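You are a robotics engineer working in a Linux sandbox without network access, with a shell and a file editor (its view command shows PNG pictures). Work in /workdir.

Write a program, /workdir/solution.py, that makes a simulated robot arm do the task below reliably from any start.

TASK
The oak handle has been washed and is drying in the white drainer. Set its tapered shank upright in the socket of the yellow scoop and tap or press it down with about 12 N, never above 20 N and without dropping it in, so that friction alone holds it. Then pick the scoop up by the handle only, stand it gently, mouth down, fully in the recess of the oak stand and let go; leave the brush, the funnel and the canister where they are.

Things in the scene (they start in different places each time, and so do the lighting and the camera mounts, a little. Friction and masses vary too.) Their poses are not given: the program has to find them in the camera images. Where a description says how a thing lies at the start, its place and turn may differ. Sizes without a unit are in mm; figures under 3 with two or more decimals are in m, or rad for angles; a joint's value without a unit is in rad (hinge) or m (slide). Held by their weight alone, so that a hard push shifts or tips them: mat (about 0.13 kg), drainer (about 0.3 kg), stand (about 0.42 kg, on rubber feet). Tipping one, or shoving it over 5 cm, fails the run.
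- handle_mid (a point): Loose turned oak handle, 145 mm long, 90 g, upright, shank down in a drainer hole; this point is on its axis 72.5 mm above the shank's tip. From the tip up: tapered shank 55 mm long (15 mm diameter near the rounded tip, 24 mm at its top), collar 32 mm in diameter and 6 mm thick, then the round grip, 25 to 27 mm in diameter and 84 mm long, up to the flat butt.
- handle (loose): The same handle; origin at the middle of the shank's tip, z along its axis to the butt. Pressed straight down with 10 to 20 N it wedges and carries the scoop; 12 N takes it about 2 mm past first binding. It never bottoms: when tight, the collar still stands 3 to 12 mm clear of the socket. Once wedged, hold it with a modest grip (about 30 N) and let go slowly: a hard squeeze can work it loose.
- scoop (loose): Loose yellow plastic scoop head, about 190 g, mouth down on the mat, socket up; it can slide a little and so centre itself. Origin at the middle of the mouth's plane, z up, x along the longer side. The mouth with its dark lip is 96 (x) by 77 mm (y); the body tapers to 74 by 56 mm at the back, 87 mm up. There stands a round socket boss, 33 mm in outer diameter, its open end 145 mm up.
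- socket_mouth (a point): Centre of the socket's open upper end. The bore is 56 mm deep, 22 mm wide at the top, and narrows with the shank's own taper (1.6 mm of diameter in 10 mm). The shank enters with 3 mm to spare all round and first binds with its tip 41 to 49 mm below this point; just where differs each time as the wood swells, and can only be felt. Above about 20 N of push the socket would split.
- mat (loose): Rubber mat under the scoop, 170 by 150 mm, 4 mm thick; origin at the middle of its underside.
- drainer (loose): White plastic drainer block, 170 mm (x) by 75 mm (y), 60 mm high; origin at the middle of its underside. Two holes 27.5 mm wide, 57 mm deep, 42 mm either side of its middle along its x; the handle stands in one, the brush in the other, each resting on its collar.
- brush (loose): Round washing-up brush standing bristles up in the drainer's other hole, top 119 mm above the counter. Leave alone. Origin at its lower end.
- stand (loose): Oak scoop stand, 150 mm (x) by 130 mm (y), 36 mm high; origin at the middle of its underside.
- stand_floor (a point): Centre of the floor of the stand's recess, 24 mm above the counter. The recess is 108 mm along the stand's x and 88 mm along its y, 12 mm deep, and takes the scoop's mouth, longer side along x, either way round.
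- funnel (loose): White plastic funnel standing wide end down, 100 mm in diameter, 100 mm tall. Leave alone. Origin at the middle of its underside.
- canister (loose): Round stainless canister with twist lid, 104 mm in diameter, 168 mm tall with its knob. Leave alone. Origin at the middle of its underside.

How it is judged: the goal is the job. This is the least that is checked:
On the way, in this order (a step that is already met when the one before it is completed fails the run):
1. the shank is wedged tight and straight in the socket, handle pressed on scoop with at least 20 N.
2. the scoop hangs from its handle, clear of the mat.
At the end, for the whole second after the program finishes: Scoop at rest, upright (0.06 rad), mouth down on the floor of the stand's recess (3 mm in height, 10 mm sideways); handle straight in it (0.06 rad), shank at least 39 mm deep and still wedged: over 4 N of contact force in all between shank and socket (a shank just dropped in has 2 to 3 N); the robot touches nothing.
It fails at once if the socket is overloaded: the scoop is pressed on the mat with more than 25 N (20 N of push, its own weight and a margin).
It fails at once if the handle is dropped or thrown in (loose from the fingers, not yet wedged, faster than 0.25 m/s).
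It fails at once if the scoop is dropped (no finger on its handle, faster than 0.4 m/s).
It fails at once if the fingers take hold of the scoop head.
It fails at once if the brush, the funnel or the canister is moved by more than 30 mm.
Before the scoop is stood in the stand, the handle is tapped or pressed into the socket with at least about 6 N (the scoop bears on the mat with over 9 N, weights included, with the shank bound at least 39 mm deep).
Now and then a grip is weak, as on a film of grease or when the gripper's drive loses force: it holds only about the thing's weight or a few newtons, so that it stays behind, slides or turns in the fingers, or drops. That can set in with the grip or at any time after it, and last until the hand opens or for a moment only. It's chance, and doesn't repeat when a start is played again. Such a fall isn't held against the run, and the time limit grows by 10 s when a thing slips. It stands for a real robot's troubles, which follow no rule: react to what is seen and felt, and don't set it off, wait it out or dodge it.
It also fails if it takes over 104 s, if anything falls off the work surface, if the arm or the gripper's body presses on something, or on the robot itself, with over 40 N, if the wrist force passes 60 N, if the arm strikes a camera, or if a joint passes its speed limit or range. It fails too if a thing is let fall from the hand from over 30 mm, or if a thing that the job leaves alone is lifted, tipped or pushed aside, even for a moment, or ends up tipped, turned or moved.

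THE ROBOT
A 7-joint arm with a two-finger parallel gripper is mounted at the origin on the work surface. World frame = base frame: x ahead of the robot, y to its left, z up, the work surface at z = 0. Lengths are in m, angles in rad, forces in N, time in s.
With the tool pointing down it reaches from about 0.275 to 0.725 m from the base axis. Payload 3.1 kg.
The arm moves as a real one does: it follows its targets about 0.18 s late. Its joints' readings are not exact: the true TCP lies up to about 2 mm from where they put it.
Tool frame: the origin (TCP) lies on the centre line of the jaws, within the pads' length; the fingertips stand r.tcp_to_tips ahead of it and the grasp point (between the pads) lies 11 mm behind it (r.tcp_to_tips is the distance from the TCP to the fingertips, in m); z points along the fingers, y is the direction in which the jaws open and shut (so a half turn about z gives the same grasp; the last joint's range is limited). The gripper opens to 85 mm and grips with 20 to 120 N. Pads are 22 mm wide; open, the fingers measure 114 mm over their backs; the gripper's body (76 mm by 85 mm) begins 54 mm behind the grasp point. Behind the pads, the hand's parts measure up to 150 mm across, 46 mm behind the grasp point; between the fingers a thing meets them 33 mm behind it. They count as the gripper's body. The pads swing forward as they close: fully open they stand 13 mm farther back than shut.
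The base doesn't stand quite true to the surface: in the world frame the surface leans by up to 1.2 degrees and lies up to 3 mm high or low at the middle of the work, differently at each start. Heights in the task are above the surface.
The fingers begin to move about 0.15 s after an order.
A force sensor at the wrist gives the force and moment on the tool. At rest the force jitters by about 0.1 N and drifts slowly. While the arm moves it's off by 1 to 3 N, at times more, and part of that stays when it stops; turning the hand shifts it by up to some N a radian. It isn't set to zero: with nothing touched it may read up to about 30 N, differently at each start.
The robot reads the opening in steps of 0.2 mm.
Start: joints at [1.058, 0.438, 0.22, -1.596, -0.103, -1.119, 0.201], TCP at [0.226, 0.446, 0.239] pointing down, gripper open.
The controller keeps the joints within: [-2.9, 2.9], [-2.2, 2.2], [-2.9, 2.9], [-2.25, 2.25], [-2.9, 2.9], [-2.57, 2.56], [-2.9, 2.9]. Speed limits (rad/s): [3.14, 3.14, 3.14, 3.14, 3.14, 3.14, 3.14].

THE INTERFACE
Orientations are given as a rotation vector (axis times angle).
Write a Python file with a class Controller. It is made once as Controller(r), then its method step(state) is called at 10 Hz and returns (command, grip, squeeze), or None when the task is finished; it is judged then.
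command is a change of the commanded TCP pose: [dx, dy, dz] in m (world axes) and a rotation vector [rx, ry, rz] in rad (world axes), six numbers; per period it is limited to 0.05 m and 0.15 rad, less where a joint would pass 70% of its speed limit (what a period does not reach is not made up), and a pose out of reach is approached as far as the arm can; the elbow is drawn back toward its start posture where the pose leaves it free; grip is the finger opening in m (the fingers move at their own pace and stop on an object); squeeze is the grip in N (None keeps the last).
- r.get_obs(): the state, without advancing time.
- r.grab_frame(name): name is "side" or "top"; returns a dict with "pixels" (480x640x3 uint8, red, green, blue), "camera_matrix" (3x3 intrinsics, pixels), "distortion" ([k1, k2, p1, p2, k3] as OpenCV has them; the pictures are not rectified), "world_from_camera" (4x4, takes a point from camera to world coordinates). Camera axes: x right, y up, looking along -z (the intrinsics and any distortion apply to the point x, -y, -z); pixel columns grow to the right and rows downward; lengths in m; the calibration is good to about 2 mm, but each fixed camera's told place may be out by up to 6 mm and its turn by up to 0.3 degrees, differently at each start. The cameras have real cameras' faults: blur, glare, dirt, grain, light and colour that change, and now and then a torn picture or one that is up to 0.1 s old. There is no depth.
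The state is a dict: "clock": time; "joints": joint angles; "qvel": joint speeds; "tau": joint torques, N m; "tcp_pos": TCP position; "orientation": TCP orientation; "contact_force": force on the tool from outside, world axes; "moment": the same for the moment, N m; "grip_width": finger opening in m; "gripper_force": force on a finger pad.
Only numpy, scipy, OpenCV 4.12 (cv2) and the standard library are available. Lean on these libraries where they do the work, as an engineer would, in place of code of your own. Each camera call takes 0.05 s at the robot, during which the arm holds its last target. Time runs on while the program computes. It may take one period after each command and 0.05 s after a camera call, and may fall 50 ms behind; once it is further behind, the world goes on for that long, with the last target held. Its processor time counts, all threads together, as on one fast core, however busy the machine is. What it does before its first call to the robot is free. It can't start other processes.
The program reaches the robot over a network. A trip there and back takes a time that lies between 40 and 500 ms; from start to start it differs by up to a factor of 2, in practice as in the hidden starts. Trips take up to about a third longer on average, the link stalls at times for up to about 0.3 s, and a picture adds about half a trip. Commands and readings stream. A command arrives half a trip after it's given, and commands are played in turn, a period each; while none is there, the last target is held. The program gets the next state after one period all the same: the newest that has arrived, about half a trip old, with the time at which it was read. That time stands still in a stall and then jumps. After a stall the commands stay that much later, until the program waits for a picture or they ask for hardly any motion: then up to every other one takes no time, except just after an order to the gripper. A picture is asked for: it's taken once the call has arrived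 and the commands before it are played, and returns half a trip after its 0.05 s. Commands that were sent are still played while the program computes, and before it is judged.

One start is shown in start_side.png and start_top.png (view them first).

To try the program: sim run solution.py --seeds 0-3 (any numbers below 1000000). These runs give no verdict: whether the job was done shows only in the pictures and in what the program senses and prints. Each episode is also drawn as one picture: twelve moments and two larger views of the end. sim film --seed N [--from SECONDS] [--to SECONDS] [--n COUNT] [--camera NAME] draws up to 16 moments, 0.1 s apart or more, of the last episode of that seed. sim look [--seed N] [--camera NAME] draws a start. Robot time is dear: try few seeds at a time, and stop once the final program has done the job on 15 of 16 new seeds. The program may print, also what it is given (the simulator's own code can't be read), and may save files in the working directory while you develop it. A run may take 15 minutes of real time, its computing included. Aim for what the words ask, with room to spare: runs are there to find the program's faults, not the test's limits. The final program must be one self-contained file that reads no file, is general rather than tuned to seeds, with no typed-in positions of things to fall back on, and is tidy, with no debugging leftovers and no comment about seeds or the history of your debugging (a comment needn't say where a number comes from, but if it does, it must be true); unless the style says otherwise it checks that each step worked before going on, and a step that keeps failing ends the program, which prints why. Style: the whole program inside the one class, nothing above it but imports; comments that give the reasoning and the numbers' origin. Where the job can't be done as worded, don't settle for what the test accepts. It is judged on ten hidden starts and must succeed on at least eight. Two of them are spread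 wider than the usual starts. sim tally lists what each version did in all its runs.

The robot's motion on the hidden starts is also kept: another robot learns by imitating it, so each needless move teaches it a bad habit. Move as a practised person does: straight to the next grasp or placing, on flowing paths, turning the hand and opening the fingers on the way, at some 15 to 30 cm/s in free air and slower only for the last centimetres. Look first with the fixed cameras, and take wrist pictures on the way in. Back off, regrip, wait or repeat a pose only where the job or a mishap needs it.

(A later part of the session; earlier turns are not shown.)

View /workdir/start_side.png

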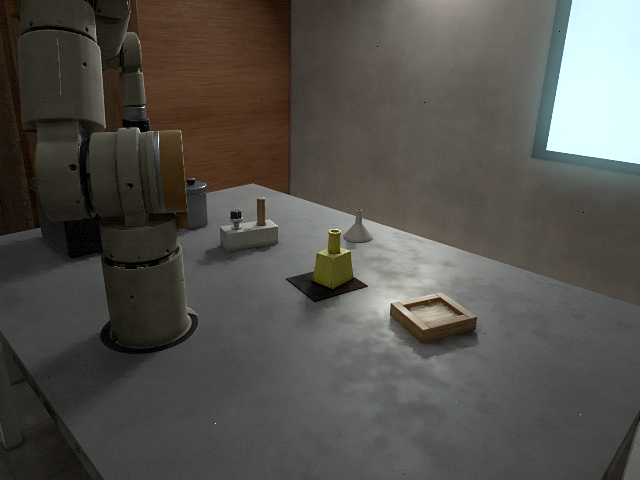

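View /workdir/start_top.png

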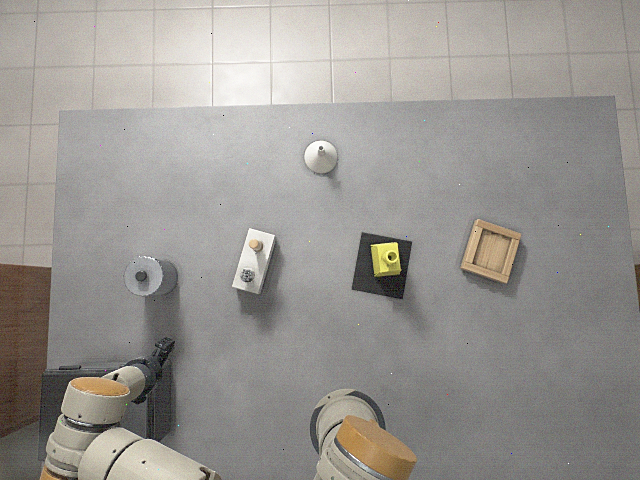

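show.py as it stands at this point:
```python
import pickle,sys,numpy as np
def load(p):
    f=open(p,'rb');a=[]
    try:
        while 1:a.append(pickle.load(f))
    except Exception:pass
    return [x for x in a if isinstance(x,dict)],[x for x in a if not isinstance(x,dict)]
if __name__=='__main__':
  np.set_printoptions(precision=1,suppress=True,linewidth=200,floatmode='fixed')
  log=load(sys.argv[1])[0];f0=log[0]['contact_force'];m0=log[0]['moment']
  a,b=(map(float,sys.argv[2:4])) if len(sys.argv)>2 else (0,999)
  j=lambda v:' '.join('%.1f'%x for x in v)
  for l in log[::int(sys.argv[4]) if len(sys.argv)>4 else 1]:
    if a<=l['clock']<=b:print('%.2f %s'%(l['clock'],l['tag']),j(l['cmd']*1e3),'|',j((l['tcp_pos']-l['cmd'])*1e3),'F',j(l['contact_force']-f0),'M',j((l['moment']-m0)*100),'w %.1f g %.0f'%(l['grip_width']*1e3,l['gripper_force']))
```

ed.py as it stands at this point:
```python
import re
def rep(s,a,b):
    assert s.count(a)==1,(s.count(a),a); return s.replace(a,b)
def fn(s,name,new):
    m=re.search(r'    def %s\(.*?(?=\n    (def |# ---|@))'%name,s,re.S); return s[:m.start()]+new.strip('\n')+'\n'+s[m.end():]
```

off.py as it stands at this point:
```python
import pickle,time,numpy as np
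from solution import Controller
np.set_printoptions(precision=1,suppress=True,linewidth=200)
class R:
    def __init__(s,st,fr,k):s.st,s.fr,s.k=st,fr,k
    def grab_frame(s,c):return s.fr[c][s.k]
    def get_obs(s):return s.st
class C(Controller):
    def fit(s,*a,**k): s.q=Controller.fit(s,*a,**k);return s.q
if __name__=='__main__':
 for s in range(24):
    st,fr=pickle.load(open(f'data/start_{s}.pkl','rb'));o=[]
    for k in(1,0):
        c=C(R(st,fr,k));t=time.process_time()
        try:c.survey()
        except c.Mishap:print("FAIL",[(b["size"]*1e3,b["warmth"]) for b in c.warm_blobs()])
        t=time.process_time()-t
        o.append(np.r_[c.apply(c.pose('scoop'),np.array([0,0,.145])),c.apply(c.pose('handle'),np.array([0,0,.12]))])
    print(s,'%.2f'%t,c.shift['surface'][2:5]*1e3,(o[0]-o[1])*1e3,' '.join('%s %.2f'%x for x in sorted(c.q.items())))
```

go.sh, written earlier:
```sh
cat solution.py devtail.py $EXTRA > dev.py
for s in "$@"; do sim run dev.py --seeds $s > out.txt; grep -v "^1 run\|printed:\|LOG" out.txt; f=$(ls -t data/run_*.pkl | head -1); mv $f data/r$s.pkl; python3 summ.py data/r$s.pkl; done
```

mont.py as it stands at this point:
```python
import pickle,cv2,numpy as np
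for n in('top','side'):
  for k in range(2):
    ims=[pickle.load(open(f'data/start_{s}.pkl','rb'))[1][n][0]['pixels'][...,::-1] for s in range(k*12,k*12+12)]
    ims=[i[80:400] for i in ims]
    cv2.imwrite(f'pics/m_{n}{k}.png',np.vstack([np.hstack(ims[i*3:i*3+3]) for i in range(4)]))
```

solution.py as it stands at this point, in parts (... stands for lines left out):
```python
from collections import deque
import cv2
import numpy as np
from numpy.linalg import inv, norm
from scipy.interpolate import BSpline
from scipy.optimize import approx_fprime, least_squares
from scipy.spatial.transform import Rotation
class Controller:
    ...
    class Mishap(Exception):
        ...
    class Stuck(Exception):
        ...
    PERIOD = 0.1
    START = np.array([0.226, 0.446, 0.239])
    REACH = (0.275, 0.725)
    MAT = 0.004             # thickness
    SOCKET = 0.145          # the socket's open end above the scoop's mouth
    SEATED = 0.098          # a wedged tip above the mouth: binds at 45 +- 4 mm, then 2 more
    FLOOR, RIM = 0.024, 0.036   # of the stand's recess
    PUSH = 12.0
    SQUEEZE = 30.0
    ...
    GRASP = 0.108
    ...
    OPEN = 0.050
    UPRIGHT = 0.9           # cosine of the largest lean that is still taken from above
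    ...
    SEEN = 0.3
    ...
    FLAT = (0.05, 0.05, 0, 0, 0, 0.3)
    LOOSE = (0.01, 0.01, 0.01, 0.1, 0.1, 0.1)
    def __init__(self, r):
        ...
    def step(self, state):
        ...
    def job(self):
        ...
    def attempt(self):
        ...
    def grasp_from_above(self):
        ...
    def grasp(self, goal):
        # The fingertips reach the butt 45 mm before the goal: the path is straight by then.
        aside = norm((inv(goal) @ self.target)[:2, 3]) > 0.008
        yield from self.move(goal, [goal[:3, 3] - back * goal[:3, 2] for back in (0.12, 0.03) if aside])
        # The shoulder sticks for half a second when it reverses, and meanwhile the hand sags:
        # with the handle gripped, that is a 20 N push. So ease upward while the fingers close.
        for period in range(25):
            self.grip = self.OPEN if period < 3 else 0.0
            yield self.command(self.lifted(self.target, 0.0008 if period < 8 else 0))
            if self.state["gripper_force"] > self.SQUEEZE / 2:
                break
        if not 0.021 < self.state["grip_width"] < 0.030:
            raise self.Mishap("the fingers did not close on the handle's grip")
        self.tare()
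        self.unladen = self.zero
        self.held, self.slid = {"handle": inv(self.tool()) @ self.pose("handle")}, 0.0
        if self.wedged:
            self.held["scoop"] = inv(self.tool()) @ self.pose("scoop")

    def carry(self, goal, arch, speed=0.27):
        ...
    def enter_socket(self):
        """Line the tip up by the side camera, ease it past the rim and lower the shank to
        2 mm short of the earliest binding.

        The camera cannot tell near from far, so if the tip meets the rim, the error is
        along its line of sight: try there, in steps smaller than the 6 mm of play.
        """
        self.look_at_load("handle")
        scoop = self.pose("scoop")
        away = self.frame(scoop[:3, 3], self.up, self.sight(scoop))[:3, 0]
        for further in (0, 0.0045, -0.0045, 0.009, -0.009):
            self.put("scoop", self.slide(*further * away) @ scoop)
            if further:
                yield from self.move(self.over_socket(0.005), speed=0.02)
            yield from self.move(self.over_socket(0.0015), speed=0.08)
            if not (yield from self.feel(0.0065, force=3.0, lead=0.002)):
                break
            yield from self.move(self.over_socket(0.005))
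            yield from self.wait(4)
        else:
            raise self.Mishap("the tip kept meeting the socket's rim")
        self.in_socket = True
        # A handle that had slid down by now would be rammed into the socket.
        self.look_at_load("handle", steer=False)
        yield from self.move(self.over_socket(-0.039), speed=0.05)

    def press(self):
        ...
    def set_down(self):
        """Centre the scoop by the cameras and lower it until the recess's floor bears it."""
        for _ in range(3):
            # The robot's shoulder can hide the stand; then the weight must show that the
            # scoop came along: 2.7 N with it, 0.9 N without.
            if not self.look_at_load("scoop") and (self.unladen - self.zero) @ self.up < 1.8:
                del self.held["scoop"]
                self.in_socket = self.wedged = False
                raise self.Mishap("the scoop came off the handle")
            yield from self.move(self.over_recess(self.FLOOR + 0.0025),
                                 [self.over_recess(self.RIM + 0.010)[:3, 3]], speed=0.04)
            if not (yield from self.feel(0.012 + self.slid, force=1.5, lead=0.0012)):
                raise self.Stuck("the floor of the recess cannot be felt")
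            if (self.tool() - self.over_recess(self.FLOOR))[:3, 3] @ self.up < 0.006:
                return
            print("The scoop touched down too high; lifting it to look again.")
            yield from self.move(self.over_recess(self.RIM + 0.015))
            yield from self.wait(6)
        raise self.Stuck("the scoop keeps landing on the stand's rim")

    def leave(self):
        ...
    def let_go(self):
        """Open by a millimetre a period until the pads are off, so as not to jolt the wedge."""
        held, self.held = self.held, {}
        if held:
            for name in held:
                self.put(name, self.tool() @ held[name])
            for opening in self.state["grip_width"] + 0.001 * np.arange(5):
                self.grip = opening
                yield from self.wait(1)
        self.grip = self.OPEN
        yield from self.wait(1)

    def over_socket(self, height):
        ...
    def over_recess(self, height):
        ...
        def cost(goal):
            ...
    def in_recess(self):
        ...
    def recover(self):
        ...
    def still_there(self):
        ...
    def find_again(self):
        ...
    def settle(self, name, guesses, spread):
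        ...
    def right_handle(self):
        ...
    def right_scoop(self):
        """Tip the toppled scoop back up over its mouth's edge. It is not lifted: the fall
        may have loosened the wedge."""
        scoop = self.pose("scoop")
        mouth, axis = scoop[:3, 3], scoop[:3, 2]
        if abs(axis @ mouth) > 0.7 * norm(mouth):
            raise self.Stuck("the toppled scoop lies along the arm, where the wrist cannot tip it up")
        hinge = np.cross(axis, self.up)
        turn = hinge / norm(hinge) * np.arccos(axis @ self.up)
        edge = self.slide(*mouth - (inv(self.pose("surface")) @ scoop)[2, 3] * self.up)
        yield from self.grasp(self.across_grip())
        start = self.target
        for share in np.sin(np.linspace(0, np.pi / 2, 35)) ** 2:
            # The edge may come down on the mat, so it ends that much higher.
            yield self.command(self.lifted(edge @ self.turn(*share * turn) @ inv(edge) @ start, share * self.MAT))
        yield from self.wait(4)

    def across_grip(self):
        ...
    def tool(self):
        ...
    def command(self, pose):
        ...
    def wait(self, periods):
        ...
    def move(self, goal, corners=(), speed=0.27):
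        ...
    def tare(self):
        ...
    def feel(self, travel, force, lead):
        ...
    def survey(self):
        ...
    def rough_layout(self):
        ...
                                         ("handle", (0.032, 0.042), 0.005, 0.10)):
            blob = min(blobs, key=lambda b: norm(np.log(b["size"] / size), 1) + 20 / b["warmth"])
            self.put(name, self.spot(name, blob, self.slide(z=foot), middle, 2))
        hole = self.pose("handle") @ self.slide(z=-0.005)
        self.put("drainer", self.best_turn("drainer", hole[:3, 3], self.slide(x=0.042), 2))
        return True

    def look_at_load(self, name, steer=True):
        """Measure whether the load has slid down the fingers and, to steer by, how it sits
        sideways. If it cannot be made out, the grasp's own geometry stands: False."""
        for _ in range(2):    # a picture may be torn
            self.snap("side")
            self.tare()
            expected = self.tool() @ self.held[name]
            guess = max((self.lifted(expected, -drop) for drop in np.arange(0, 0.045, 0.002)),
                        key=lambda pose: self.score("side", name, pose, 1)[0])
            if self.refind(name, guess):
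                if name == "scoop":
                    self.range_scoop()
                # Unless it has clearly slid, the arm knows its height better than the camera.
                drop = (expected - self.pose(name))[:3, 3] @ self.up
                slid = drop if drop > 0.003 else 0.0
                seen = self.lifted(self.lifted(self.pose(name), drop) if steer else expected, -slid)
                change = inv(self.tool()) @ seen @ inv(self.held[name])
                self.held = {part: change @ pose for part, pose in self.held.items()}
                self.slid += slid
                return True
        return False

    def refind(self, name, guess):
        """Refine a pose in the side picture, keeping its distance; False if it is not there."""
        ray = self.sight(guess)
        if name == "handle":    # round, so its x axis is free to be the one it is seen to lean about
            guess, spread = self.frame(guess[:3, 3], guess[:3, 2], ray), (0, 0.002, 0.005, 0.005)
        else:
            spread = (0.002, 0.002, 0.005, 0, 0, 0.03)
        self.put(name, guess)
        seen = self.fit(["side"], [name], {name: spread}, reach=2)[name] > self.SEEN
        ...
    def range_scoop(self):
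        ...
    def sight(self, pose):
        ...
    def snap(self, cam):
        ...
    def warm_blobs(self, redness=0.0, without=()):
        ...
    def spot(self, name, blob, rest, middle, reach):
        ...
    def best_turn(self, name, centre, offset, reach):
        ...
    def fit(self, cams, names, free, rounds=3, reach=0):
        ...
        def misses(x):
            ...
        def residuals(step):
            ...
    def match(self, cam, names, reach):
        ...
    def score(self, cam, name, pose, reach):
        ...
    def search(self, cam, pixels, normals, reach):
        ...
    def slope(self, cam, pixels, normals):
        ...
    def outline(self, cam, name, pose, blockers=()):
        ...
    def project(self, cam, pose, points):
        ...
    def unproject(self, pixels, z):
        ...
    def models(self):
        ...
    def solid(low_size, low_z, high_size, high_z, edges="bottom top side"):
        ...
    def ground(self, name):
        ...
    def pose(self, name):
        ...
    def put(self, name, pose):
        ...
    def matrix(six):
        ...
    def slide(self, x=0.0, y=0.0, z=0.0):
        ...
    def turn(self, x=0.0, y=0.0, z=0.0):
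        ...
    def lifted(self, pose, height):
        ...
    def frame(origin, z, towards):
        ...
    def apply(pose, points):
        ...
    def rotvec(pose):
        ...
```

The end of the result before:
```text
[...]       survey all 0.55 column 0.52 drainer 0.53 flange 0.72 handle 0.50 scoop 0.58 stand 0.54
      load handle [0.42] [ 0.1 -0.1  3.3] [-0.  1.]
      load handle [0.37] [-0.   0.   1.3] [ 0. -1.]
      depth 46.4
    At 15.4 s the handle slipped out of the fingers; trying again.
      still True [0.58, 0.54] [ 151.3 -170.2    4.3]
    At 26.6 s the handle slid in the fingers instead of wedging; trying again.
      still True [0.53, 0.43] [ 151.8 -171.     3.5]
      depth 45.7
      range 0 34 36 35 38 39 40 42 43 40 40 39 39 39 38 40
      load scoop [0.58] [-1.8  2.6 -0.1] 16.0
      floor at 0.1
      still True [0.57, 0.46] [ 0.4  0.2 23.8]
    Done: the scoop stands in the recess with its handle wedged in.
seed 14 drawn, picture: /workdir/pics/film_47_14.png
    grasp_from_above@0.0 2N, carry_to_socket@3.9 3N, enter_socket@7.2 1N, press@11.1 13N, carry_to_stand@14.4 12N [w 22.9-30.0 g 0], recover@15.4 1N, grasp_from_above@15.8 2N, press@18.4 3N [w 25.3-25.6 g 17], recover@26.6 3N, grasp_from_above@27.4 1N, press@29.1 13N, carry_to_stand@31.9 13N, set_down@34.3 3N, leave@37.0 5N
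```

```bash
cd /workdir; python3 show.py data/r12.pkl 25.9 28.5 | cut -c1-130; echo; python3 show.py data/r14.pkl 18 19.2 | cut -c1-130;python3 show.py data/r14.pkl 19.2 26.6 5 | cut -c1-130; echo; python3 show.py data/r11.pkl 27.3 29.1 | cut -c1-150
```

```text
25.97 set_down/set_down/move 449.6 -331.0 254.2 | -0.0 -0.5 5.3 F -0.3 0.2 -2.6 M -4.8 4.2 18.7 w 25.3 g 30
26.08 set_down/set_down/move 449.5 -330.8 250.6 | 0.1 -0.8 9.6 F -0.1 0.3 -2.7 M -3.9 3.8 19.1 w 25.3 g 30
26.19 set_down/set_down/move 449.5 -330.7 247.0 | 0.2 -0.9 13.4 F 0.1 0.1 -2.5 M -4.9 5.8 18.9 w 25.3 g 30
26.28 set_down/set_down/move 449.5 -330.7 243.3 | 0.3 -1.0 16.0 F -0.1 0.0 -2.2 M -2.9 5.3 16.9 w 25.3 g 30
26.38 set_down/set_down/move 449.5 -330.6 239.7 | 0.0 -0.5 17.3 F -0.3 0.2 -3.0 M -1.4 6.7 18.4 w 25.3 g 30
26.48 set_down/set_down/move 449.6 -330.6 236.3 | -0.0 -0.4 18.8 F -0.0 -0.0 -2.6 M -3.2 5.5 18.9 w 25.3 g 30
26.59 set_down/set_down/move 449.6 -330.7 234.8 | 0.1 -0.4 17.6 F -0.1 -0.1 -2.4 M -1.8 3.9 19.4 w 25.3 g 30
26.68 set_down/set_down/feel 449.6 -330.7 234.7 | 0.3 -0.4 15.8 F -0.2 0.2 -2.3 M -1.6 5.5 18.4 w 25.3 g 30
26.77 set_down/set_down/feel 449.6 -330.7 234.6 | 0.4 -0.5 13.0 F 0.5 -0.0 -2.4 M -4.5 3.3 19.0 w 25.3 g 30
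26.88 set_down/set_down/feel 449.6 -330.7 234.6 | 0.1 -0.1 7.4 F 0.2 -0.1 -2.5 M -3.0 3.4 18.9 w 25.3 g 30
26.94 set_down/set_down/feel 449.6 -330.7 234.5 | -0.1 0.0 5.0 F 0.2 -0.0 -2.6 M -3.2 4.5 18.4 w 25.3 g 30
27.08 set_down/set_down/feel 449.6 -330.7 234.4 | -0.2 0.1 1.7 F -0.0 0.2 -3.0 M -5.3 4.5 17.5 w 25.3 g 30
27.18 set_down/set_down/feel 449.6 -330.7 234.3 | -0.1 -0.0 1.2 F -0.1 0.2 -2.6 M -4.5 5.1 18.5 w 25.3 g 30
27.29 set_down/set_down/feel 449.6 -330.7 234.1 | -0.2 0.1 0.6 F 0.0 0.2 -2.8 M -3.3 5.8 18.2 w 25.3 g 30
27.39 set_down/set_down/feel 449.6 -330.7 233.8 | -0.3 0.1 0.2 F 0.2 0.1 -2.8 M -4.6 4.3 18.1 w 25.3 g 30
27.48 set_down/set_down/feel 449.6 -330.7 233.8 | -0.4 0.1 -0.0 F -0.8 1.2 3.9 M 21.6 19.3 17.0 w 25.3 g 30
27.59 leave/let_go/wait 449.6 -330.7 233.8 | -0.3 -0.1 -0.1 F -1.2 2.1 10.5 M 46.3 31.1 19.1 w 25.3 g 31
27.69 leave/let_go/wait 449.6 -330.7 233.8 | -0.2 -0.2 -0.4 F -2.0 2.6 15.2 M 64.5 43.1 19.8 w 25.3 g 31
27.78 leave/let_go/wait 449.6 -330.7 233.8 | -0.2 -0.2 -0.5 F -1.7 2.9 15.2 M 71.6 45.4 18.9 w 25.3 g 31
27.85 leave/let_go/wait 449.6 -330.7 233.8 | -0.2 -0.2 -0.5 F -1.8 3.0 15.2 M 72.3 48.1 19.5 w 25.3 g 31
27.95 leave/let_go/wait 449.6 -330.7 233.8 | -0.2 -0.2 -0.5 F -1.8 3.1 15.5 M 77.1 50.1 19.2 w 25.3 g 31
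28.03 leave/let_go/wait 449.6 -330.7 233.8 | -0.2 -0.2 -0.5 F -1.9 3.1 15.8 M 76.9 50.1 16.8 w 25.3 g 31
28.19 leave/move 449.6 -330.6 236.8 | -0.5 0.3 -5.3 F -0.2 0.2 -0.5 M -2.8 5.9 18.7 w 26.8 g 0
28.28 leave/move 449.5 -330.6 244.8 | -0.3 0.1 -12.7 F -0.1 -0.0 0.0 M -5.2 4.7 18.6 w 27.3 g 0
28.38 leave/move 449.4 -330.4 257.4 | -0.0 -0.2 -24.4 F -0.2 -0.1 0.3 M -3.7 5.2 18.9 w 28.3 g 0
28.49 leave/move 449.3 -330.3 270.9 | 0.2 -0.3 -37.3 F -0.2 0.1 0.1 M -3.7 5.8 19.0 w 29.8 g 0

18.04 grasp_from_above/grasp 450.7 -108.3 216.3 | 0.1 0.1 -2.4 F 0.2 -0.0 -0.1 M -0.5 2.1 -1.4 w 49.9 g 0
18.12 grasp_from_above/grasp 450.7 -108.3 217.1 | 0.1 0.0 -3.2 F 0.1 -0.1 -0.1 M -1.7 1.6 -2.2 w 49.9 g 0
18.23 grasp_from_above/grasp 450.7 -108.3 217.9 | -0.0 -0.0 -3.9 F 0.3 -0.1 -0.2 M -1.3 0.5 -0.9 w 46.5 g 0
18.34 grasp_from_above/grasp 450.7 -108.3 217.9 | -0.1 -0.1 -3.9 F 0.3 -0.2 -0.4 M -1.3 -1.1 -1.0 w 30.5 g 0
18.43 press/press/feel 450.7 -108.3 217.6 | -0.7 -0.3 -3.3 F 1.2 -1.1 -0.3 M -27.8 -47.1 -0.5 w 25.3 g 30
18.54 press/press/feel 450.7 -108.3 217.2 | -1.6 -0.2 -2.6 F -0.1 0.2 -3.2 M -1.7 5.2 -1.8 w 25.3 g 30
18.65 press/press/feel 450.7 -108.3 216.9 | -1.0 -0.4 -1.4 F 0.1 0.1 -2.7 M 0.9 7.6 -1.2 w 25.3 g 30
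18.74 press/press/feel 450.7 -108.3 216.5 | -0.9 -0.5 -0.4 F -0.4 0.2 -1.7 M 7.3 15.8 -0.7 w 25.6 g 18
18.83 press/press/feel 450.7 -108.3 216.2 | -0.6 -0.2 0.7 F -0.5 0.3 -1.9 M 10.6 16.4 -1.7 w 25.6 g 17
18.95 press/press/feel 450.7 -108.3 215.8 | -0.6 -0.1 1.4 F -0.3 0.2 -1.6 M 10.2 17.7 -2.0 w 25.6 g 17
19.05 press/press/feel 450.7 -108.3 215.6 | -0.7 -0.1 1.6 F -0.3 0.2 -1.9 M 7.1 15.8 -0.9 w 25.6 g 17
19.14 press/press/feel 450.7 -108.3 215.5 | -0.7 -0.1 1.7 F -0.3 0.1 -1.7 M 5.7 12.8 -1.4 w 25.6 g 17
19.55 press/press/feel 450.7 -108.3 215.3 | 0.3 -0.1 2.1 F -1.5 0.8 1.0 M 30.1 46.6 0.8 w 25.6 g 17
20.04 press/press/feel 450.7 -108.3 214.8 | 0.6 -0.2 1.6 F -1.3 0.8 1.2 M 25.0 41.6 -1.4 w 25.6 g 17
20.55 press/press/feel 450.7 -108.3 213.8 | 0.3 -0.0 1.4 F -1.1 0.5 1.1 M 17.5 34.0 -1.2 w 25.6 g 17
21.05 press/press/feel 450.7 -108.3 212.6 | 0.0 -0.0 1.6 F -0.8 0.7 1.6 M 15.9 25.3 -2.8 w 25.6 g 17
21.54 press/press/feel 450.7 -108.3 211.3 | -0.0 0.1 1.4 F -0.5 0.6 1.4 M 15.2 18.0 -3.2 w 25.6 g 17
22.04 press/press/feel 450.7 -108.3 210.0 | -0.1 0.1 1.4 F -0.5 0.8 1.7 M 14.5 17.2 -1.6 w 25.6 g 17
22.54 press/press/feel 450.7 -108.4 208.7 | -0.1 0.1 1.5 F -0.4 0.8 1.4 M 15.0 16.4 -1.1 w 25.6 g 17
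23.03 press/press/feel 450.8 -108.4 207.4 | -0.1 0.1 1.5 F -0.4 0.7 1.6 M 13.1 16.5 -2.1 w 25.6 g 17
23.55 press/press/feel 450.8 -108.4 206.2 | -0.1 0.1 1.4 F -0.3 0.7 1.6 M 14.9 17.5 -2.6 w 25.6 g 17
24.05 press/press/feel 450.8 -108.4 204.9 | -0.1 0.2 1.4 F -0.4 0.7 1.5 M 12.6 15.4 -0.2 w 25.6 g 17
24.53 press/press/feel 450.8 -108.4 203.6 | -0.1 0.2 1.5 F -0.5 0.6 1.4 M 12.3 16.9 -1.5 w 25.6 g 17
25.02 press/press/feel 450.8 -108.4 202.3 | -0.1 0.3 1.5 F -0.3 0.8 1.5 M 12.3 14.9 -1.4 w 25.6 g 17
25.55 press/press/feel 450.8 -108.4 201.0 | -0.1 0.1 1.4 F -0.7 0.8 1.4 M 17.5 20.7 -0.6 w 25.6 g 17
26.04 press/press/feel 450.8 -108.4 199.7 | -0.1 -0.0 1.6 F -0.8 1.0 1.3 M 20.4 23.7 -2.2 w 25.6 g 17
26.55 recover/let_go/wait 450.8 -108.4 198.7 | -0.1 0.0 1.3 F -0.8 0.8 1.5 M 19.8 21.8 -1.7 w 25.6 g 17

27.32 recover/right_scoop/grasp 579.7 306.2 19.7 | -0.5 5.4 8.9 F -0.2 -0.5 -0.3 M 39.5 2.6 -1.6 w 49.9 g 0
27.44 recover/right_scoop/grasp 579.7 306.2 20.5 | -0.1 2.4 2.4 F 0.0 0.2 -0.2 M 40.2 2.9 -0.7 w 49.9 g 0
27.53 recover/right_scoop/grasp 579.7 306.2 21.3 | -0.0 1.0 -0.9 F 0.1 0.2 -0.1 M 41.5 4.4 -1.1 w 49.9 g 0
27.63 recover/right_scoop/grasp 579.7 306.2 22.1 | 0.5 -0.4 -2.5 F 0.2 -0.6 0.2 M 40.6 3.6 -0.2 w 49.9 g 0
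27.73 recover/right_scoop/grasp 579.7 306.2 22.9 | 0.8 -1.9 -3.2 F 0.1 -0.2 0.2 M 40.2 3.2 -2.4 w 49.9 g 0
27.84 recover/right_scoop/grasp 579.7 306.3 23.7 | 0.6 -3.4 -3.9 F 0.0 -0.5 0.3 M 37.4 2.7 -0.4 w 49.9 g 0
27.90 recover/right_scoop/grasp 579.7 306.3 24.5 | 0.1 -3.4 -4.6 F 0.2 -0.4 0.2 M 36.5 3.7 -1.2 w 47.5 g 0
28.03 recover/right_scoop/grasp 579.7 306.3 24.5 | -0.4 -1.4 -3.7 F 1.1 0.5 0.2 M 42.8 -6.5 4.4 w 28.0 g 0
28.09 recover/right_scoop 579.7 306.3 24.5 | -0.4 -0.9 -3.2 F 0.3 -0.5 -0.8 M 39.1 4.9 -0.7 w 24.6 g 30
28.21 recover/right_scoop 579.7 306.2 25.1 | -0.6 -0.4 -3.4 F -0.0 -0.5 -1.3 M 43.2 5.8 -0.8 w 24.6 g 30
28.33 recover/right_scoop 579.7 305.8 27.0 | -0.6 0.3 -4.6 F 0.1 -0.1 -0.3 M 46.1 5.6 0.4 w 25.6 g 8
28.43 recover/right_scoop 579.7 305.3 30.2 | -0.5 1.1 -7.3 F -0.2 -0.1 -0.1 M 38.9 7.6 -1.5 w 25.6 g 4
28.52 recover/right_scoop 579.7 304.4 34.6 | -0.5 2.0 -11.3 F -0.4 0.1 -0.1 M 41.7 9.1 -3.5 w 25.8 g 4
28.59 recover/right_scoop 579.7 303.1 40.1 | -0.5 3.2 -16.6 F 0.0 0.6 0.3 M 46.3 -1.8 4.5 w 25.8 g 3
28.69 recover/right_scoop 579.8 301.4 46.7 | -1.1 4.4 -23.1 F -0.5 -0.4 -0.6 M 38.6 9.8 -3.7 w 25.8 g 3
28.83 recover/right_scoop 579.8 299.0 54.3 | -1.0 9.7 -27.2 F 0.8 -0.1 0.5 M 32.5 -8.1 4.2 w 25.1 g 2
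28.94 recover/right_scoop 579.9 296.0 62.8 | -2.2 13.8 -31.9 F 0.3 1.0 2.9 M 25.4 7.4 -1.9 w 21.9 g 4
29.01 recover/let_go/wait 579.9 296.0 62.8 | -1.7 12.2 -28.6 F -1.4 0.9 5.3 M 6.5 33.5 -11.6 w 16.5 g 4
29.10 recover/wait 579.9 296.0 62.8 | -1.0 11.1 -23.8 F 0.3 0.6 -0.3 M 35.7 0.8 -0.1 w 2.0 g 0
```

```bash
cd /workdir; python3 - <<'E'
from ed import *
s=open('solution.py').read()
s=rep(s,'''            yield from self.move(self.over_recess(self.FLOOR + 0.0025),''','''            # The hand can sag by 2 mm after it slows down: let that happen above the floor.
            yield from self.move(self.over_recess(self.FLOOR + 0.005),''')
s=rep(s,"0.001 * np.arange(5):","0.001 * np.arange(1, 5):")
s=rep(s,"np.pi / 2, 35","np.pi / 2, 50")
open('solution.py','w').write(s)
E
cat > geo.py <<'E'
from off import *
from show import load
from scipy.optimize import least_squares
from scipy.spatial.transform import Rotation as Ro
L=sum([load(f'data/r{f}.pkl')[0][::6] for f in(1,2,3,6,9,11)],[])
q=np.array([l['joints'] for l in L]);p=np.array([l['tcp_pos'] for l in L]);z=Ro.from_rotvec([l['orientation'] for l in L]).apply([0,0,1])
sg=[1,1,1,-1,1,-1,1];T=Ro.identity(len(q));A=[np.tile(np.eye(3),(len(q),1,1))]
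for i in range(7):T=T*Ro.from_euler('zy'[i%2],q[:,i]*sg[i]);A.append(T.as_matrix())
x,res,*_=np.linalg.lstsq(np.concatenate(A,2).reshape(-1,24),p.ravel(),rcond=1e-6);print(x.reshape(8,3)*1e3,(np.concatenate(A,2).reshape(-1,24)@x-p.ravel()).std())
def fk(q):
    T=Ro.identity();P=x[:3].copy()
    for i in range(7):T=T*Ro.from_euler('zy'[i%2],q[i]*sg[i]);P+=T.apply(x[3*i+3:3*i+6])
    return P,T
for h in(.11,.25,.29,.31):
    f=lambda q:np.r_[(fk(q)[0]-[1,0,h])*[.01,1,1],fk(q)[1].apply([0,0,1])-[0,0,-1]]
    print(h,fk(least_squares(f,[0,.7,.2,-1,0,-1.3,0]).x)[0]*1e3)
for s in range(24):
    st,fr=pickle.load(open(f'data/start_{s}.pkl','rb'));c=C(R(st,fr,0));c.survey();c.shapes['f']=[c.solid(100,0,100,1,'top')]
    _,n=c.score('top','f',c.slide(.77,.05,0),45);F=c.unproject(c.project('top',np.eye(4),np.array([[.77,.05,0]]))+n,0)[0,:2]
    a,b=c.pose('scoop')[:2,3],c.pose('stand')[:2,3];P=np.linspace(a,b,50)
    print(s,F*1e3,a*1e3,b*1e3,c.pose('handle')[:2,3]*1e3,'%.0f'%(1e3*np.linalg.norm(P-F,axis=1).min()))
E
OMP_NUM_THREADS=1 python3 geo.py
cat > inj2.py <<'E'
Dev = Controller
class Controller(Dev):
    def survey(s):
        Dev.survey(s); s.put('scoop', s.slide(OFF*.7, OFF*.7) @ s.pose('scoop'))
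E
(echo "OFF=0.0055"; cat inj2.py) > i.py; EXTRA=i.py bash go.sh 15; (echo "OFF=-0.009"; cat inj2.py) > i.py; EXTRA=i.py bash go.sh 16
```

```text
[[  0.    0.  183. ]
 [ -0.   59.7 183. ]
 [ -0.   59.7 208.3]
 [  0.  -49.7 208.3]
 [  0.  -49.7 163.4]
 [ -0.  -37.  163.4]
 [  0.  -37.  176.2]
 [  0.   -0.  176.2]] 3.67927831508807e-16
0.11 [770.9   0.  110. ]
0.25 [741.6  -0.  250. ]
0.29 [728.1  -0.  290. ]
0.31 [720.5  -0.  310. ]
0 [812.1  -3.5] [515.4 -16.1] [517.8 348.6] [ 488.3 -217.9] 297
1 [814.   97.2] [ 514.6 -129.6] [ 582.6 -337.3] [642.7 183.9] 376
2 [802.5 -33.8] [582.1   5.8] [615.9 300.8] [ 512.  -321.3] 224
3 [791.2  71.4] [619.1   4.7] [ 530.7 -386.1] [467.7 238.2] 185
4 [788.8  32.2] [594.5 -22.5] [500.2 205.7] [ 599.5 -377.2] 202
5 [703.4  59.8] [490.4 -55.8] [ 596.3 -280.9] [509.7 255.2] 242
6 [797.4  38.4] [ 662.6 -145.5] [468.1 396.9] [ 537.4 -356.1] 189
7 [787.6 -53.6] [616.8 -57.1] [ 449.4 -313.3] [425.6 221.3] 171
8 [758.1 -60.3] [420.2  97.8] [675.2 192.5] [ 454.3 -216.9] 266
9 [637.3  74. ] [603.7  41.9] [ 469.  -378.6] [474.5 256.6] 46
10 [789.2  14.5] [570.   -9.8] [588.5 223.9] [ 516.4 -430. ] 217
11 [665.3 -23.4] [664.1 -36.2] [412.1 296.7] [ 434.6 -272.6] 9
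12 [811.7 -70. ] [429.6  27.8] [ 452.2 -333.8] [526.9 170.3] 375
13 [809.6  37.6] [637.9  33.2] [ 612.9 -268.7] [497.6 310.5] 172
14 [780.2  11.5] [ 452.6 -108.8] [ 631.8 -250.4] [455.3 349.1] 297
15 [791.3  80.3] [557.2 -23.8] [622.2 164.3] [ 513.7 -362.6] 187
16 [786.  -58.6] [473.9  77.7] [ 563. -420.] [602.2 289.6] 283
17 [772.8  67.8] [463.3  37. ] [400.2 382.1] [ 515.9 -372.9] 311
18 [711.   87.5] [536.3  61.1] [ 393.  -348.6] [524.6 341.6] 177
19 [822.5  53.2] [645.  -15.3] [ 596.9 -270.1] [580.9 292.9] 190
20 [800.5  79.9] [611.3 -26. ] [ 431.2 -222.9] [516.4 323.7] 217
21 [727.1 -26. ] [483.5  69.5] [570.9 286.1] [ 488.1 -334.6] 262
22 [748.7  38.5] [596.4  22.3] [ 612.5 -272.8] [538.5 233.5] 153
23 [776.6  35. ] [592.6 -22.3] [445.5 439.1] [ 510.8 -384.7] 193
seed 15: ran (33.05 s, 0.73 s of it while the program computed)
  peaks (forces smoothed over 0.04 s; joint_speed as a share of its limit): {'wrist_N': 14.19, 'joint_speed': 0.23}
      survey all 0.58 column 0.52 drainer 0.53 flange 0.75 handle 0.66 scoop 0.58 stand 0.60
      load handle [0.39] [-0.   0.   4.6] [0. 1.]
      load handle [0.36] [ 0.4 -0.4  3.5] [ 0. -0.]
      depth 55.5
      range 0 61 60 58 58 57 63 64 65 66 63 60 58 58 57 58
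      load scoop [0.51] [-0.7 -0.4  1.3] -14.0
      floor at -0.0
      still True [0.45, 0.42] [ 0.3 -0.3 24.4]
    Done: the scoop stands in the recess with its handle wedged in.
seed 15 drawn, picture: /workdir/pics/film_48_15.png
    grasp_from_above@0.0 4N, carry_to_socket@6.9 2N, enter_socket@9.8 1N, press@14.7 13N, carry_to_stand@20.8 15N, set_down@22.8 3N, leave@28.9 7N
seed 16: ran (37.08 s, 0.7 s of it while the program computed)
  peaks (forces smoothed over 0.04 s; joint_speed as a share of its limit): {'wrist_N': 15.07, 'joint_speed': 0.26}
      survey all 0.56 column 0.60 drainer 0.52 flange 0.65 handle 0.57 scoop 0.53 stand 0.59
      load handle [0.46] [-0.5  0.4  2.5] [ 1. -0.]
      load handle [0.41] [ 0.3 -0.3  4.5] [0. 0.]
    At 16.4 s the handle slid in the fingers instead of wedging; trying again.
      still True [0.58, 0.58] [ 45.8 498.5   4.1]
      depth 52.6
      range -2 50 53 59 63 68 68 67 65 60 61 60 58 56 54 51
      load scoop [0.54] [ 0.1 -2.5  1.5] 13.0
      floor at 1.4
      still True [0.55, 0.5] [ 0.1  0.2 23.6]
    Done: the scoop stands in the recess with its handle wedged in.
seed 16 drawn, picture: /workdir/pics/film_49_16.png
    grasp_from_above@0.0 2N, carry_to_socket@4.9 2N, enter_socket@7.5 3N, press@12.3 6N, recover@16.4 2N, grasp_from_above@17.2 1N, press@18.7 14N, carry_to_stand@24.7 15N, set_down@28.3 3N, leave@32.9 5N
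```

```bash
cd /workdir; python3 - <<'E'
from ed import *
s=open('solution.py').read()
s=rep(s,'''            if not (yield from self.feel(0.0065, force=3.0, lead=0.002)):
                break
''','''            if not (yield from self.feel(0.007, force=2.5, lead=0.002)):
                # Look once more: a handle that had slid down would be rammed into the socket.
                self.look_at_load("handle", steer=False)
                if (self.state["contact_force"] - self.zero) @ self.up < 2.5:
                    break
''')
s=rep(s,'''        # A handle that had slid down by now would be rammed into the socket.
        self.look_at_load("handle", steer=False)
''','''        self.tare()
''')
s=fn(s,'look_at_load','''
    def look_at_load(self, name, steer=True):
        """Measure whether the load has slid down the fingers. To `steer`, also measure how it
        sits sideways, and weigh it. False, and nothing changed, if it cannot be made out."""
        if steer:
            self.tare()
        for _ in range(2):    # a picture may be torn
            self.snap("side")
            expected = self.tool() @ self.held[name]
            guess = max((self.lifted(expected, -drop) for drop in np.arange(0, 0.045, 0.002)),
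                        key=lambda pose: self.score("side", name, pose, 1)[0])
            if self.refind(name, guess):
                break
        else:
            return False
        if name == "scoop":
            self.range_scoop()
        # To take the load for higher than it is would mean meeting things at speed.
        drop = (expected - self.pose(name))[:3, 3] @ self.up
        slid = max(drop, -0.003 if steer and name == "handle" else 0)
        seen = self.lifted(self.lifted(self.pose(name), drop) if steer else expected, -slid)
        change = inv(self.tool()) @ seen @ inv(self.held[name])
        self.held = {part: change @ pose for part, pose in self.held.items()}
        self.slid += max(slid, 0)
        return True
''')
s=rep(s,"self.over_recess(self.FLOOR + 0.005)","self.over_recess(self.FLOOR + 0.0045)");s=rep(s,"lead=0.0012","lead=0.0015")
open('solution.py','w').write(s)
E
(echo "OFF=0.011"; cat inj2.py) > i.py; EXTRA=i.py bash go.sh 17; sed -n 1,420p solution.py
```

```text
seed 17: ran (34.98 s, 0.67 s of it while the program computed)
  peaks (forces smoothed over 0.04 s; joint_speed as a share of its limit): {'wrist_N': 13.27, 'joint_speed': 0.24}
      survey all 0.53 column 0.46 drainer 0.54 flange 0.72 handle 0.59 scoop 0.47 stand 0.55
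      load handle [0.41] [-0.4  0.4  1.5] [-0.  1.]
      load handle [0.46] [-0.   0.  -0.4] [0. 0.]
      depth 48.6
      range -2 64 63 63 65 69 71 71 70 67 60 55 54 54 54 53
      load scoop [0.47] [-1.5 -1.6  0.8] -16.0
      floor at 1.6
      still True [0.46, 0.37] [ 0.6 -0.4 24.7]
    Done: the scoop stands in the recess with its handle wedged in.
seed 17 drawn, picture: /workdir/pics/film_50_17.png
    grasp_from_above@0.0 2N, carry_to_socket@6.3 3N, enter_socket@9.4 12N, press@20.5 13N, carry_to_stand@24.6 14N, set_down@27.4 3N, leave@31.1 9N
from collections import deque

import cv2
import numpy as np
from numpy.linalg import inv, norm
from scipy.interpolate import BSpline
from scipy.optimize import approx_fprime, least_squares
from scipy.spatial.transform import Rotation


class Controller:
    """Wedge the oak handle in the scoop's socket, then stand the scoop in its stand.

    Both cameras resolve only about 3 mm a pixel and the shank has 3 mm to spare, so
    things are found by fitting models of their edges to a fraction of a pixel. The last
    millimetres of every contact are felt with the wrist sensor. The job is written as a
    generator that yields one command a period. Poses are 4x4 matrices; m, rad, N, s.
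    """

    class Mishap(Exception):
        """A step did not work; the text says which."""

    class Stuck(Exception):
        """The job cannot be finished, and trying again would not help."""

    # From the task description.
    PERIOD = 0.1
    START = np.array([0.226, 0.446, 0.239])
    REACH = (0.275, 0.725)
    MAT = 0.004             # thickness
    SOCKET = 0.145          # the socket's open end above the scoop's mouth
    SEATED = 0.098          # a wedged tip above the mouth: binds at 45 +- 4 mm, then 2 more
    FLOOR, RIM = 0.024, 0.036   # of the stand's recess
    PUSH = 12.0
    SQUEEZE = 30.0

    # With the TCP this far above the tip, the pads' whole length is on the grip and the
    # butt stays 11 mm short of the hand's parts.
    GRASP = 0.108
    # 12 mm to spare either side of the grip, and the fingers' backs still miss the brush.
    OPEN = 0.050
    UPRIGHT = 0.9           # cosine of the largest lean that is still taken from above
    # Measured in the pictures: a model matches its thing by 0.35 to 0.65, bare places by under 0.3.
    SEEN = 0.3
    # How far a guessed pose may be out, along and about its axes: flat on the surface, or fallen.
    FLAT = (0.05, 0.05, 0, 0, 0, 0.3)
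    LOOSE = (0.01, 0.01, 0.01, 0.1, 0.1, 0.1)

    def __init__(self, r):
        self.r = r
        cv2.setNumThreads(1)
        self.shapes = self.models()
        self.frames, self.prior, self.shift, self.held = {}, {}, {}, {}
        self.forces = deque(maxlen=6)
        self.grip = self.OPEN
        self.in_socket = self.wedged = self.placed = self.upset = False
        self.plan = self.job()

    def step(self, state):
        self.state = state
        self.forces.append(state["contact_force"])
        try:
            return next(self.plan, None)
        except (self.Mishap, self.Stuck) as why:
            print(f"Giving up: {why}.")
            return None

    # ------------------------------------------------------------------ the job

    def job(self):
        # Commands add to the controller's target, which is the told start pose, pointing
        # down; until it first moves, the arm itself rests up to 7 mm away from that.
        tool = self.tool()
        start = self.START if norm(tool[:3, 3] - self.START) < 0.01 else tool[:3, 3]
        self.target = self.frame(start, [0, 0, -1], tool[:3, 0])
        self.lookout = self.slide(z=0.12) @ self.target
        self.survey()
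        for tries_left in (3, 2, 1, 0):
            try:
                yield from self.attempt()
                break
            except self.Mishap as why:
                if not tries_left:
                    raise
                print(f"At {self.state['clock']:.1f} s {why}; trying again.")
                self.upset = True
        print("Done: the scoop stands in the recess with its handle wedged in.")

    def attempt(self):
        """Do what is left of the job."""
        if self.upset:
            yield from self.recover()
            if self.placed and self.in_socket and self.in_recess():
                return
            # A jolt can loosen the wedge, so press again if the scoop stands level to take it.
            self.wedged = self.wedged and norm(np.cross(self.pose("scoop")[:3, 2], self.up)) > 0.07
            self.placed = False
        if not self.held:
            yield from self.grasp_from_above()
        if not self.in_socket:
            yield from self.carry(self.over_socket(0.025), arch=0.025)
            yield from self.enter_socket()
        if not self.wedged:
            yield from self.press()
        if not self.in_recess():
            yield from self.carry(self.over_recess(self.RIM + 0.015), arch=0.02, speed=0.2)
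            yield from self.set_down()
        yield from self.leave()

    def grasp_from_above(self):
        """Take the standing handle with the jaws across the side camera's line of sight.

        That camera then sees the handle between the fingers and measures what they shift
        it by. Along the line of sight the flat pads leave it where it is, so an error
        common to handle and socket cancels.
        """
        grasp = self.pose("handle") @ self.slide(z=self.GRASP)
        yield from self.grasp(self.frame(grasp[:3, 3], -grasp[:3, 2], self.sight(self.pose("scoop"))))

    def grasp(self, goal):
        # The fingertips reach the butt 45 mm before the goal: the path is straight by then.
        aside = norm((inv(goal) @ self.target)[:2, 3]) > 0.008
        yield from self.move(goal, [goal[:3, 3] - back * goal[:3, 2] for back in (0.12, 0.03) if aside])
        # The shoulder sticks for half a second when it reverses, and meanwhile the hand sags:
        # with the handle gripped, that is a 20 N push. So ease upward while the fingers close.
        for period in range(25):
            self.grip = self.OPEN if period < 3 else 0.0
            yield self.command(self.lifted(self.target, 0.0008 if period < 8 else 0))
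            if self.state["gripper_force"] > self.SQUEEZE / 2:
                break
        if not 0.021 < self.state["grip_width"] < 0.030:
            raise self.Mishap("the fingers did not close on the handle's grip")
        self.tare()
        self.unladen = self.zero
        self.held, self.slid = {"handle": inv(self.tool()) @ self.pose("handle")}, 0.0
        if self.wedged:
            self.held["scoop"] = inv(self.tool()) @ self.pose("scoop")

    def carry(self, goal, arch, speed=0.27):
        """Lift straight up, cross over `arch` above the higher end, and sink to the goal."""
        here, there = self.target[:3, 3], goal[:3, 3]
        rise = (max((there - here) @ self.up, 0) + arch) * self.up
        yield from self.move(goal, [here + 0.45 * rise, here + rise, there + arch * self.up], speed)
        # The arm arrives this much after its target; a picture is always wanted next.
        yield from self.wait(3)

    def enter_socket(self):
        """Line the tip up by the side camera, ease it past the rim and lower the shank to
        2 mm short of the earliest binding.

        The camera cannot tell near from far, so if the tip meets the rim, the error is
        along its line of sight: try there, in steps smaller than the 6 mm of play.
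        """
        self.look_at_load("handle")
        scoop = self.pose("scoop")
        away = self.frame(scoop[:3, 3], self.up, self.sight(scoop))[:3, 0]
        for further in (0, 0.0045, -0.0045, 0.009, -0.009):
            self.put("scoop", self.slide(*further * away) @ scoop)
            if further:
                yield from self.move(self.over_socket(0.005), speed=0.02)
            yield from self.move(self.over_socket(0.0015), speed=0.08)
            if not (yield from self.feel(0.007, force=2.5, lead=0.002)):
                # Look once more: a handle that had slid down would be rammed into the socket.
                self.look_at_load("handle", steer=False)
                if (self.state["contact_force"] - self.zero) @ self.up < 2.5:
                    break
            yield from self.move(self.over_socket(0.005))
            yield from self.wait(4)
        else:
            raise self.Mishap("the tip kept meeting the socket's rim")
        self.in_socket = True
        self.tare()
        yield from self.move(self.over_socket(-0.039), speed=0.05)

    def press(self):
        """Wedge the shank with 12 N; from then on the scoop is part of the load."""
        # A shank that has been pressed before no longer gives its 2 mm.
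        lead = 0.0016 if self.upset else 0.0024
        if not (yield from self.feel(0.019 + self.slid, self.PUSH, lead)):
            raise self.Mishap("the handle slid in the fingers instead of wedging")
        scoop, handle = self.pose("scoop"), self.tool() @ self.held["handle"]
        tip = (inv(scoop) @ handle)[2, 3]
        if self.SOCKET - tip < 0.039:
            raise self.Mishap("the shank jammed short of its seat")
        # The scoop has centred itself on the shank.
        self.put("scoop", self.frame((handle @ self.slide(z=-tip))[:3, 3], scoop[:3, 2], scoop[:3, 0]))
        self.held["scoop"] = inv(self.tool()) @ self.pose("scoop")
        self.wedged = True

    def set_down(self):
        """Centre the scoop by the cameras and lower it until the recess's floor bears it."""
        for _ in range(3):
            # The robot's shoulder can hide the stand; then the weight must show that the
            # scoop came along: 2.7 N with it, 0.9 N without.
            if not self.look_at_load("scoop") and (self.unladen - self.zero) @ self.up < 1.8:
                del self.held["scoop"]
                self.in_socket = self.wedged = False
                raise self.Mishap("the scoop came off the handle")
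            # The hand can sag by 2 mm after it slows down: let that happen above the floor.
            yield from self.move(self.over_recess(self.FLOOR + 0.0045),
                                 [self.over_recess(self.RIM + 0.010)[:3, 3]], speed=0.04)
            if not (yield from self.feel(0.012 + self.slid, force=1.5, lead=0.0015)):
                raise self.Stuck("the floor of the recess cannot be felt")
            if (self.tool() - self.over_recess(self.FLOOR))[:3, 3] @ self.up < 0.006:
                return
            print("The scoop touched down too high; lifting it to look again.")
            yield from self.move(self.over_recess(self.RIM + 0.015))
            yield from self.wait(6)
        raise self.Stuck("the scoop keeps landing on the stand's rim")

    def leave(self):
        """Let go, draw the fingers up off the handle and check the result."""
        yield from self.let_go()
        yield from self.move(self.lifted(self.target, 0.07), speed=0.15)
        self.placed = True
        if not (self.still_there() and self.in_recess()):
            raise self.Mishap("the scoop is not seen standing in the recess")

    def let_go(self):
        """Open by a millimetre a period until the pads are off, so as not to jolt the wedge."""
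        held, self.held = self.held, {}
        if held:
            for name in held:
                self.put(name, self.tool() @ held[name])
            for opening in self.state["grip_width"] + 0.001 * np.arange(1, 5):
                self.grip = opening
                yield from self.wait(1)
        self.grip = self.OPEN
        yield from self.wait(1)

    def over_socket(self, height):
        """The tool pose that has the handle upright, its tip this far above the socket."""
        tip = self.pose("scoop") @ self.slide(z=self.SOCKET + height)
        across = (self.target @ self.held["handle"])[:3, 0]
        return self.frame(tip[:3, 3], tip[:3, 2], across) @ inv(self.held["handle"])

    def over_recess(self, height):
        """The tool pose that has the scoop square over the recess, its mouth at this height.

        Of the two ways round, take the shorter turn that keeps the last joint in range.
        """
        def cost(goal):
            turn = self.rotvec(goal @ inv(self.target))[2]
            return abs(turn) + 10 * (abs(self.state["joints"][6] - turn) > 2.3)

        mouth = self.pose("stand") @ self.slide(z=height)
        return min((mouth @ self.turn(z=a) @ inv(self.held["scoop"]) for a in (0, np.pi)), key=cost)

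    def in_recess(self):
        """Whether the scoop stands on the recess's floor; on its rim it is 6 mm higher or more."""
        scoop = inv(self.pose("stand")) @ self.pose("scoop")
        return norm(scoop[:2, 3]) < 0.009 and scoop[2, 3] < self.FLOOR + 0.005 and norm(scoop[:2, 2]) < 0.06

    # ------------------------------------------------------------------ after a mishap

    def recover(self):
        """Find out where handle and scoop are now, and get the handle upright if it fell."""
        if self.in_socket or not self.held:
            yield from self.let_go()
            yield from self.wait(3)
            if self.still_there() and self.pose("handle")[2, 2] > self.UPRIGHT:
                return
        yield from self.find_again()
        if self.held or self.pose("handle")[2, 2] > self.UPRIGHT:
            return
        # Lying, it can only be taken across its grip. Leave it standing, then take it from above.
        yield from self.right_scoop() if self.in_socket else self.right_handle()
        yield from self.let_go()
        yield from self.move(self.lifted(self.target, 0.12))
        yield from self.find_again()
        if self.pose("handle")[2, 2] < self.UPRIGHT:
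            raise self.Mishap("the handle fell over again")

    def still_there(self):
        """Whether the side camera shows scoop and handle within a few mm of where they stood."""
        self.snap("side")
        scoop = self.pose("scoop")
        if not self.refind("scoop", scoop) or norm((self.pose("scoop") - scoop)[:3, 3]) > 0.0045:
            return False
        seated = self.pose("scoop") @ self.slide(z=self.SEATED)
        return self.refind("handle", seated if self.in_socket else self.pose("handle"))

    def find_again(self):
        """Take the arm out of the top camera's way and try each way the things may rest."""
        yield from self.carry(self.lookout, arch=0.03)
        self.snap("top")
        self.snap("side")
        self.settle("stand", [self.pose("stand")], self.FLAT)
        # Oak is redder than the plastic. A toppled scoop lies on a wide or a narrow side.
        blobs = sorted(self.warm_blobs(redness=-1.5), key=lambda blob: blob["warmth"])[-1:]
        rests = [self.slide(z=self.MAT), self.slide(z=self.FLOOR),
                 self.matrix([0, 0, 0.038, 1.67, 0, 0]), self.matrix([0, 0, 0.049, 0, 1.71, 0])]
        self.settle("scoop", [self.spot("scoop", blob, rest, 0.05, 6) for blob in blobs for rest in rests],
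                    self.LOOSE)
        if not self.held:
            # In the socket, in the drainer, or lying on its collar and its butt.
            seated = self.pose("scoop") @ self.slide(z=self.SEATED)
            lying = [self.spot("handle", blob, self.matrix([0, 0, 0.018, 0, 1.61, 0]), 0.08, 6)
                     for blob in self.warm_blobs(without=("scoop", "stand")) if blob["size"][1] > 0.06]
            self.settle("handle", [seated, self.pose("drainer") @ self.slide(-0.042, 0, 0.005), *lying],
                        self.LOOSE[:5])
            self.in_socket = norm((self.pose("handle") - seated)[:3, 3]) < 0.015
            self.wedged = self.wedged and self.in_socket
        if self.pose("scoop")[2, 2] < self.UPRIGHT and not self.in_socket:
            raise self.Stuck("the scoop has toppled without its handle, and may not be taken by the head")

    def settle(self, name, guesses, spread):
        """Fit each guess of a thing's pose to both pictures and keep the best."""
        fits = []
        for guess in guesses:
            self.put(name, guess)
            fits.append((self.fit(["top", "side"], [name], {name: spread}, 5, 5)[name], self.pose(name)))
        match, pose = max(fits, key=lambda fit: fit[0], default=(0, None))
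        if match < self.SEEN:
            raise self.Mishap(f"the {name} cannot be found")
        self.put(name, pose)

    def right_handle(self):
        """Pick the lying handle up, swing it upright and stand it loosely in the socket."""
        axis, scoop = self.pose("handle")[:3, 2], self.pose("scoop")[:3, 3]
        yield from self.grasp(self.across_grip())
        yield from self.move(self.lifted(self.target, 0.26))
        # Pointing across the line from the base, the wrist stays clear of its limits and
        # of the straight pose where it would spin.
        across = np.cross(self.up, scoop)
        standing = self.frame(scoop, self.up, -across * np.sign(across @ axis))
        goal = standing @ inv(self.frame(scoop, axis, self.up)) @ self.target
        goal[:3, 3] = scoop + 0.32 * self.up
        yield from self.move(goal)
        yield from self.move(self.over_socket(0.025))
        yield from self.wait(4)
        yield from self.enter_socket()
        if not (yield from self.feel(0.019 + self.slid, force=3.0, lead=0.002)):
            raise self.Mishap("the shank did not bind")

    def right_scoop(self):
        """Tip the toppled scoop back up over its mouth's edge. It is not lifted: the fall
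        may have loosened the wedge."""
        scoop = self.pose("scoop")
        mouth, axis = scoop[:3, 3], scoop[:3, 2]
        if abs(axis @ mouth) > 0.7 * norm(mouth):
            raise self.Stuck("the toppled scoop lies along the arm, where the wrist cannot tip it up")
        hinge = np.cross(axis, self.up)
        turn = hinge / norm(hinge) * np.arccos(axis @ self.up)
        edge = self.slide(*mouth - (inv(self.pose("surface")) @ scoop)[2, 3] * self.up)
        yield from self.grasp(self.across_grip())
        start = self.target
        for share in np.sin(np.linspace(0, np.pi / 2, 50)) ** 2:
            # The edge may come down on the mat, so it ends that much higher.
            yield self.command(self.lifted(edge @ self.turn(*share * turn) @ inv(edge) @ start, share * self.MAT))
        yield from self.wait(4)

    def across_grip(self):
        """A tool pose on the lying handle's grip where the open hand has room.

        The hand leans 20 degrees to the butt, which keeps the wrist above the things on
        the surface once the handle is upright.
        """
        handle = self.pose("handle")
        axis = handle[:3, 2]
        fingers = self.frame([0, 0, 0], axis, self.up)[:3, :3] @ [-np.cos(0.35), 0, -np.sin(0.35)]
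        # The fingertips' faces and backs, the knuckles, and the corners of the gripper's body.
        hand = np.array([[0.011, 0.025, 0.008], [0.011, 0.040, 0.008], [0.018, 0.072, -0.057], [0.038, 0.043, -0.065]])
        hand = np.vstack([hand * [i, j, 1] for i in (-1, 1) for j in (-1, 1)])
        for along in (0.085, 0.105, 0.125):    # nearest to the centre of mass first
            place = handle[:3, 3] + along * axis + 0.002 * self.up
            goal = self.frame(place, fingers, axis * np.sign(axis @ place))
            depths = [(self.apply(inv(self.pose(name)) @ goal, hand) @ solid["normals"].T - solid["offsets"])
                      for name in ("scoop", "stand", "drainer") for solid in self.shapes[name]]
            if all(d.max(axis=1).min() > 0.003 for d in depths) and self.REACH[0] < norm(place) < self.REACH[1]:
                return goal
        raise self.Stuck("the fallen handle lies where the hand cannot get at it")

    # ------------------------------------------------------------------ moving and feeling

    def tool(self):
        return self.matrix(np.r_[self.state["tcp_pos"], self.state["orientation"]])

    def command(self, pose):
        """The command that takes the controller's target to this pose."""
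        if self.held and self.state["grip_width"] < 0.018:
            self.held = {}
            raise self.Mishap("the handle slipped out of the fingers")
        change = np.r_[(pose - self.target)[:3, 3], self.rotvec(pose @ inv(self.target))]
        self.target = pose
        return change, self.grip, self.SQUEEZE

    def wait(self, periods):
        for _ in range(periods):
            yield self.command(self.target)

    def move(self, goal, corners=(), speed=0.27):
        """Follow a spline that rounds the corners, turning the hand on the way."""
        start = self.target
        points = np.array([start[:3, 3], *corners, goal[:3, 3]])
        degree = min(2, len(points) - 1)
        knots = np.pad(np.linspace(0, 1, len(points) - degree + 1), degree, "edge")
        path = BSpline(knots, points, degree)(np.linspace(0, 1, 300))
        pieces = norm(np.diff(path, axis=0), axis=1) + 1e-9
        gone = np.cumsum(pieces) - pieces / 2
        # Speed up at 0.6 m/s^2 and brake at half that, so the lagging arm arrives settled.
        pace = np.minimum(speed, np.sqrt(2 * np.minimum(0.6 * gone, 0.3 * (pieces.sum() - gone))))
        times = np.r_[0, np.cumsum(pieces / pace)]
        turn = self.rotvec(goal @ inv(start))
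        periods = int(np.ceil(max(times[-1], 2 * norm(turn)) / self.PERIOD))
        for share in np.arange(1, periods + 1) / periods:
            # The turn is kept to the middle of the path, where the load is clear of things.
            turned = np.sin(np.interp(share, (0.15, 0.8), (0, np.pi / 2))) ** 2
            pose = self.turn(*turned * turn) @ start
            pose[:3, 3] = [np.interp(share * times[-1], times, c) for c in path.T]
            yield self.command(pose)

    def tare(self):
        self.zero = np.median(self.forces, axis=0)

    def feel(self, travel, force, lead):
        """Sink until the load is borne with this force; False if the travel runs out first.

        A command is felt about 0.5 s after it is given, and the arm pushes with about 8 N
        for each mm it is held short of its target (both measured). So the target keeps
```

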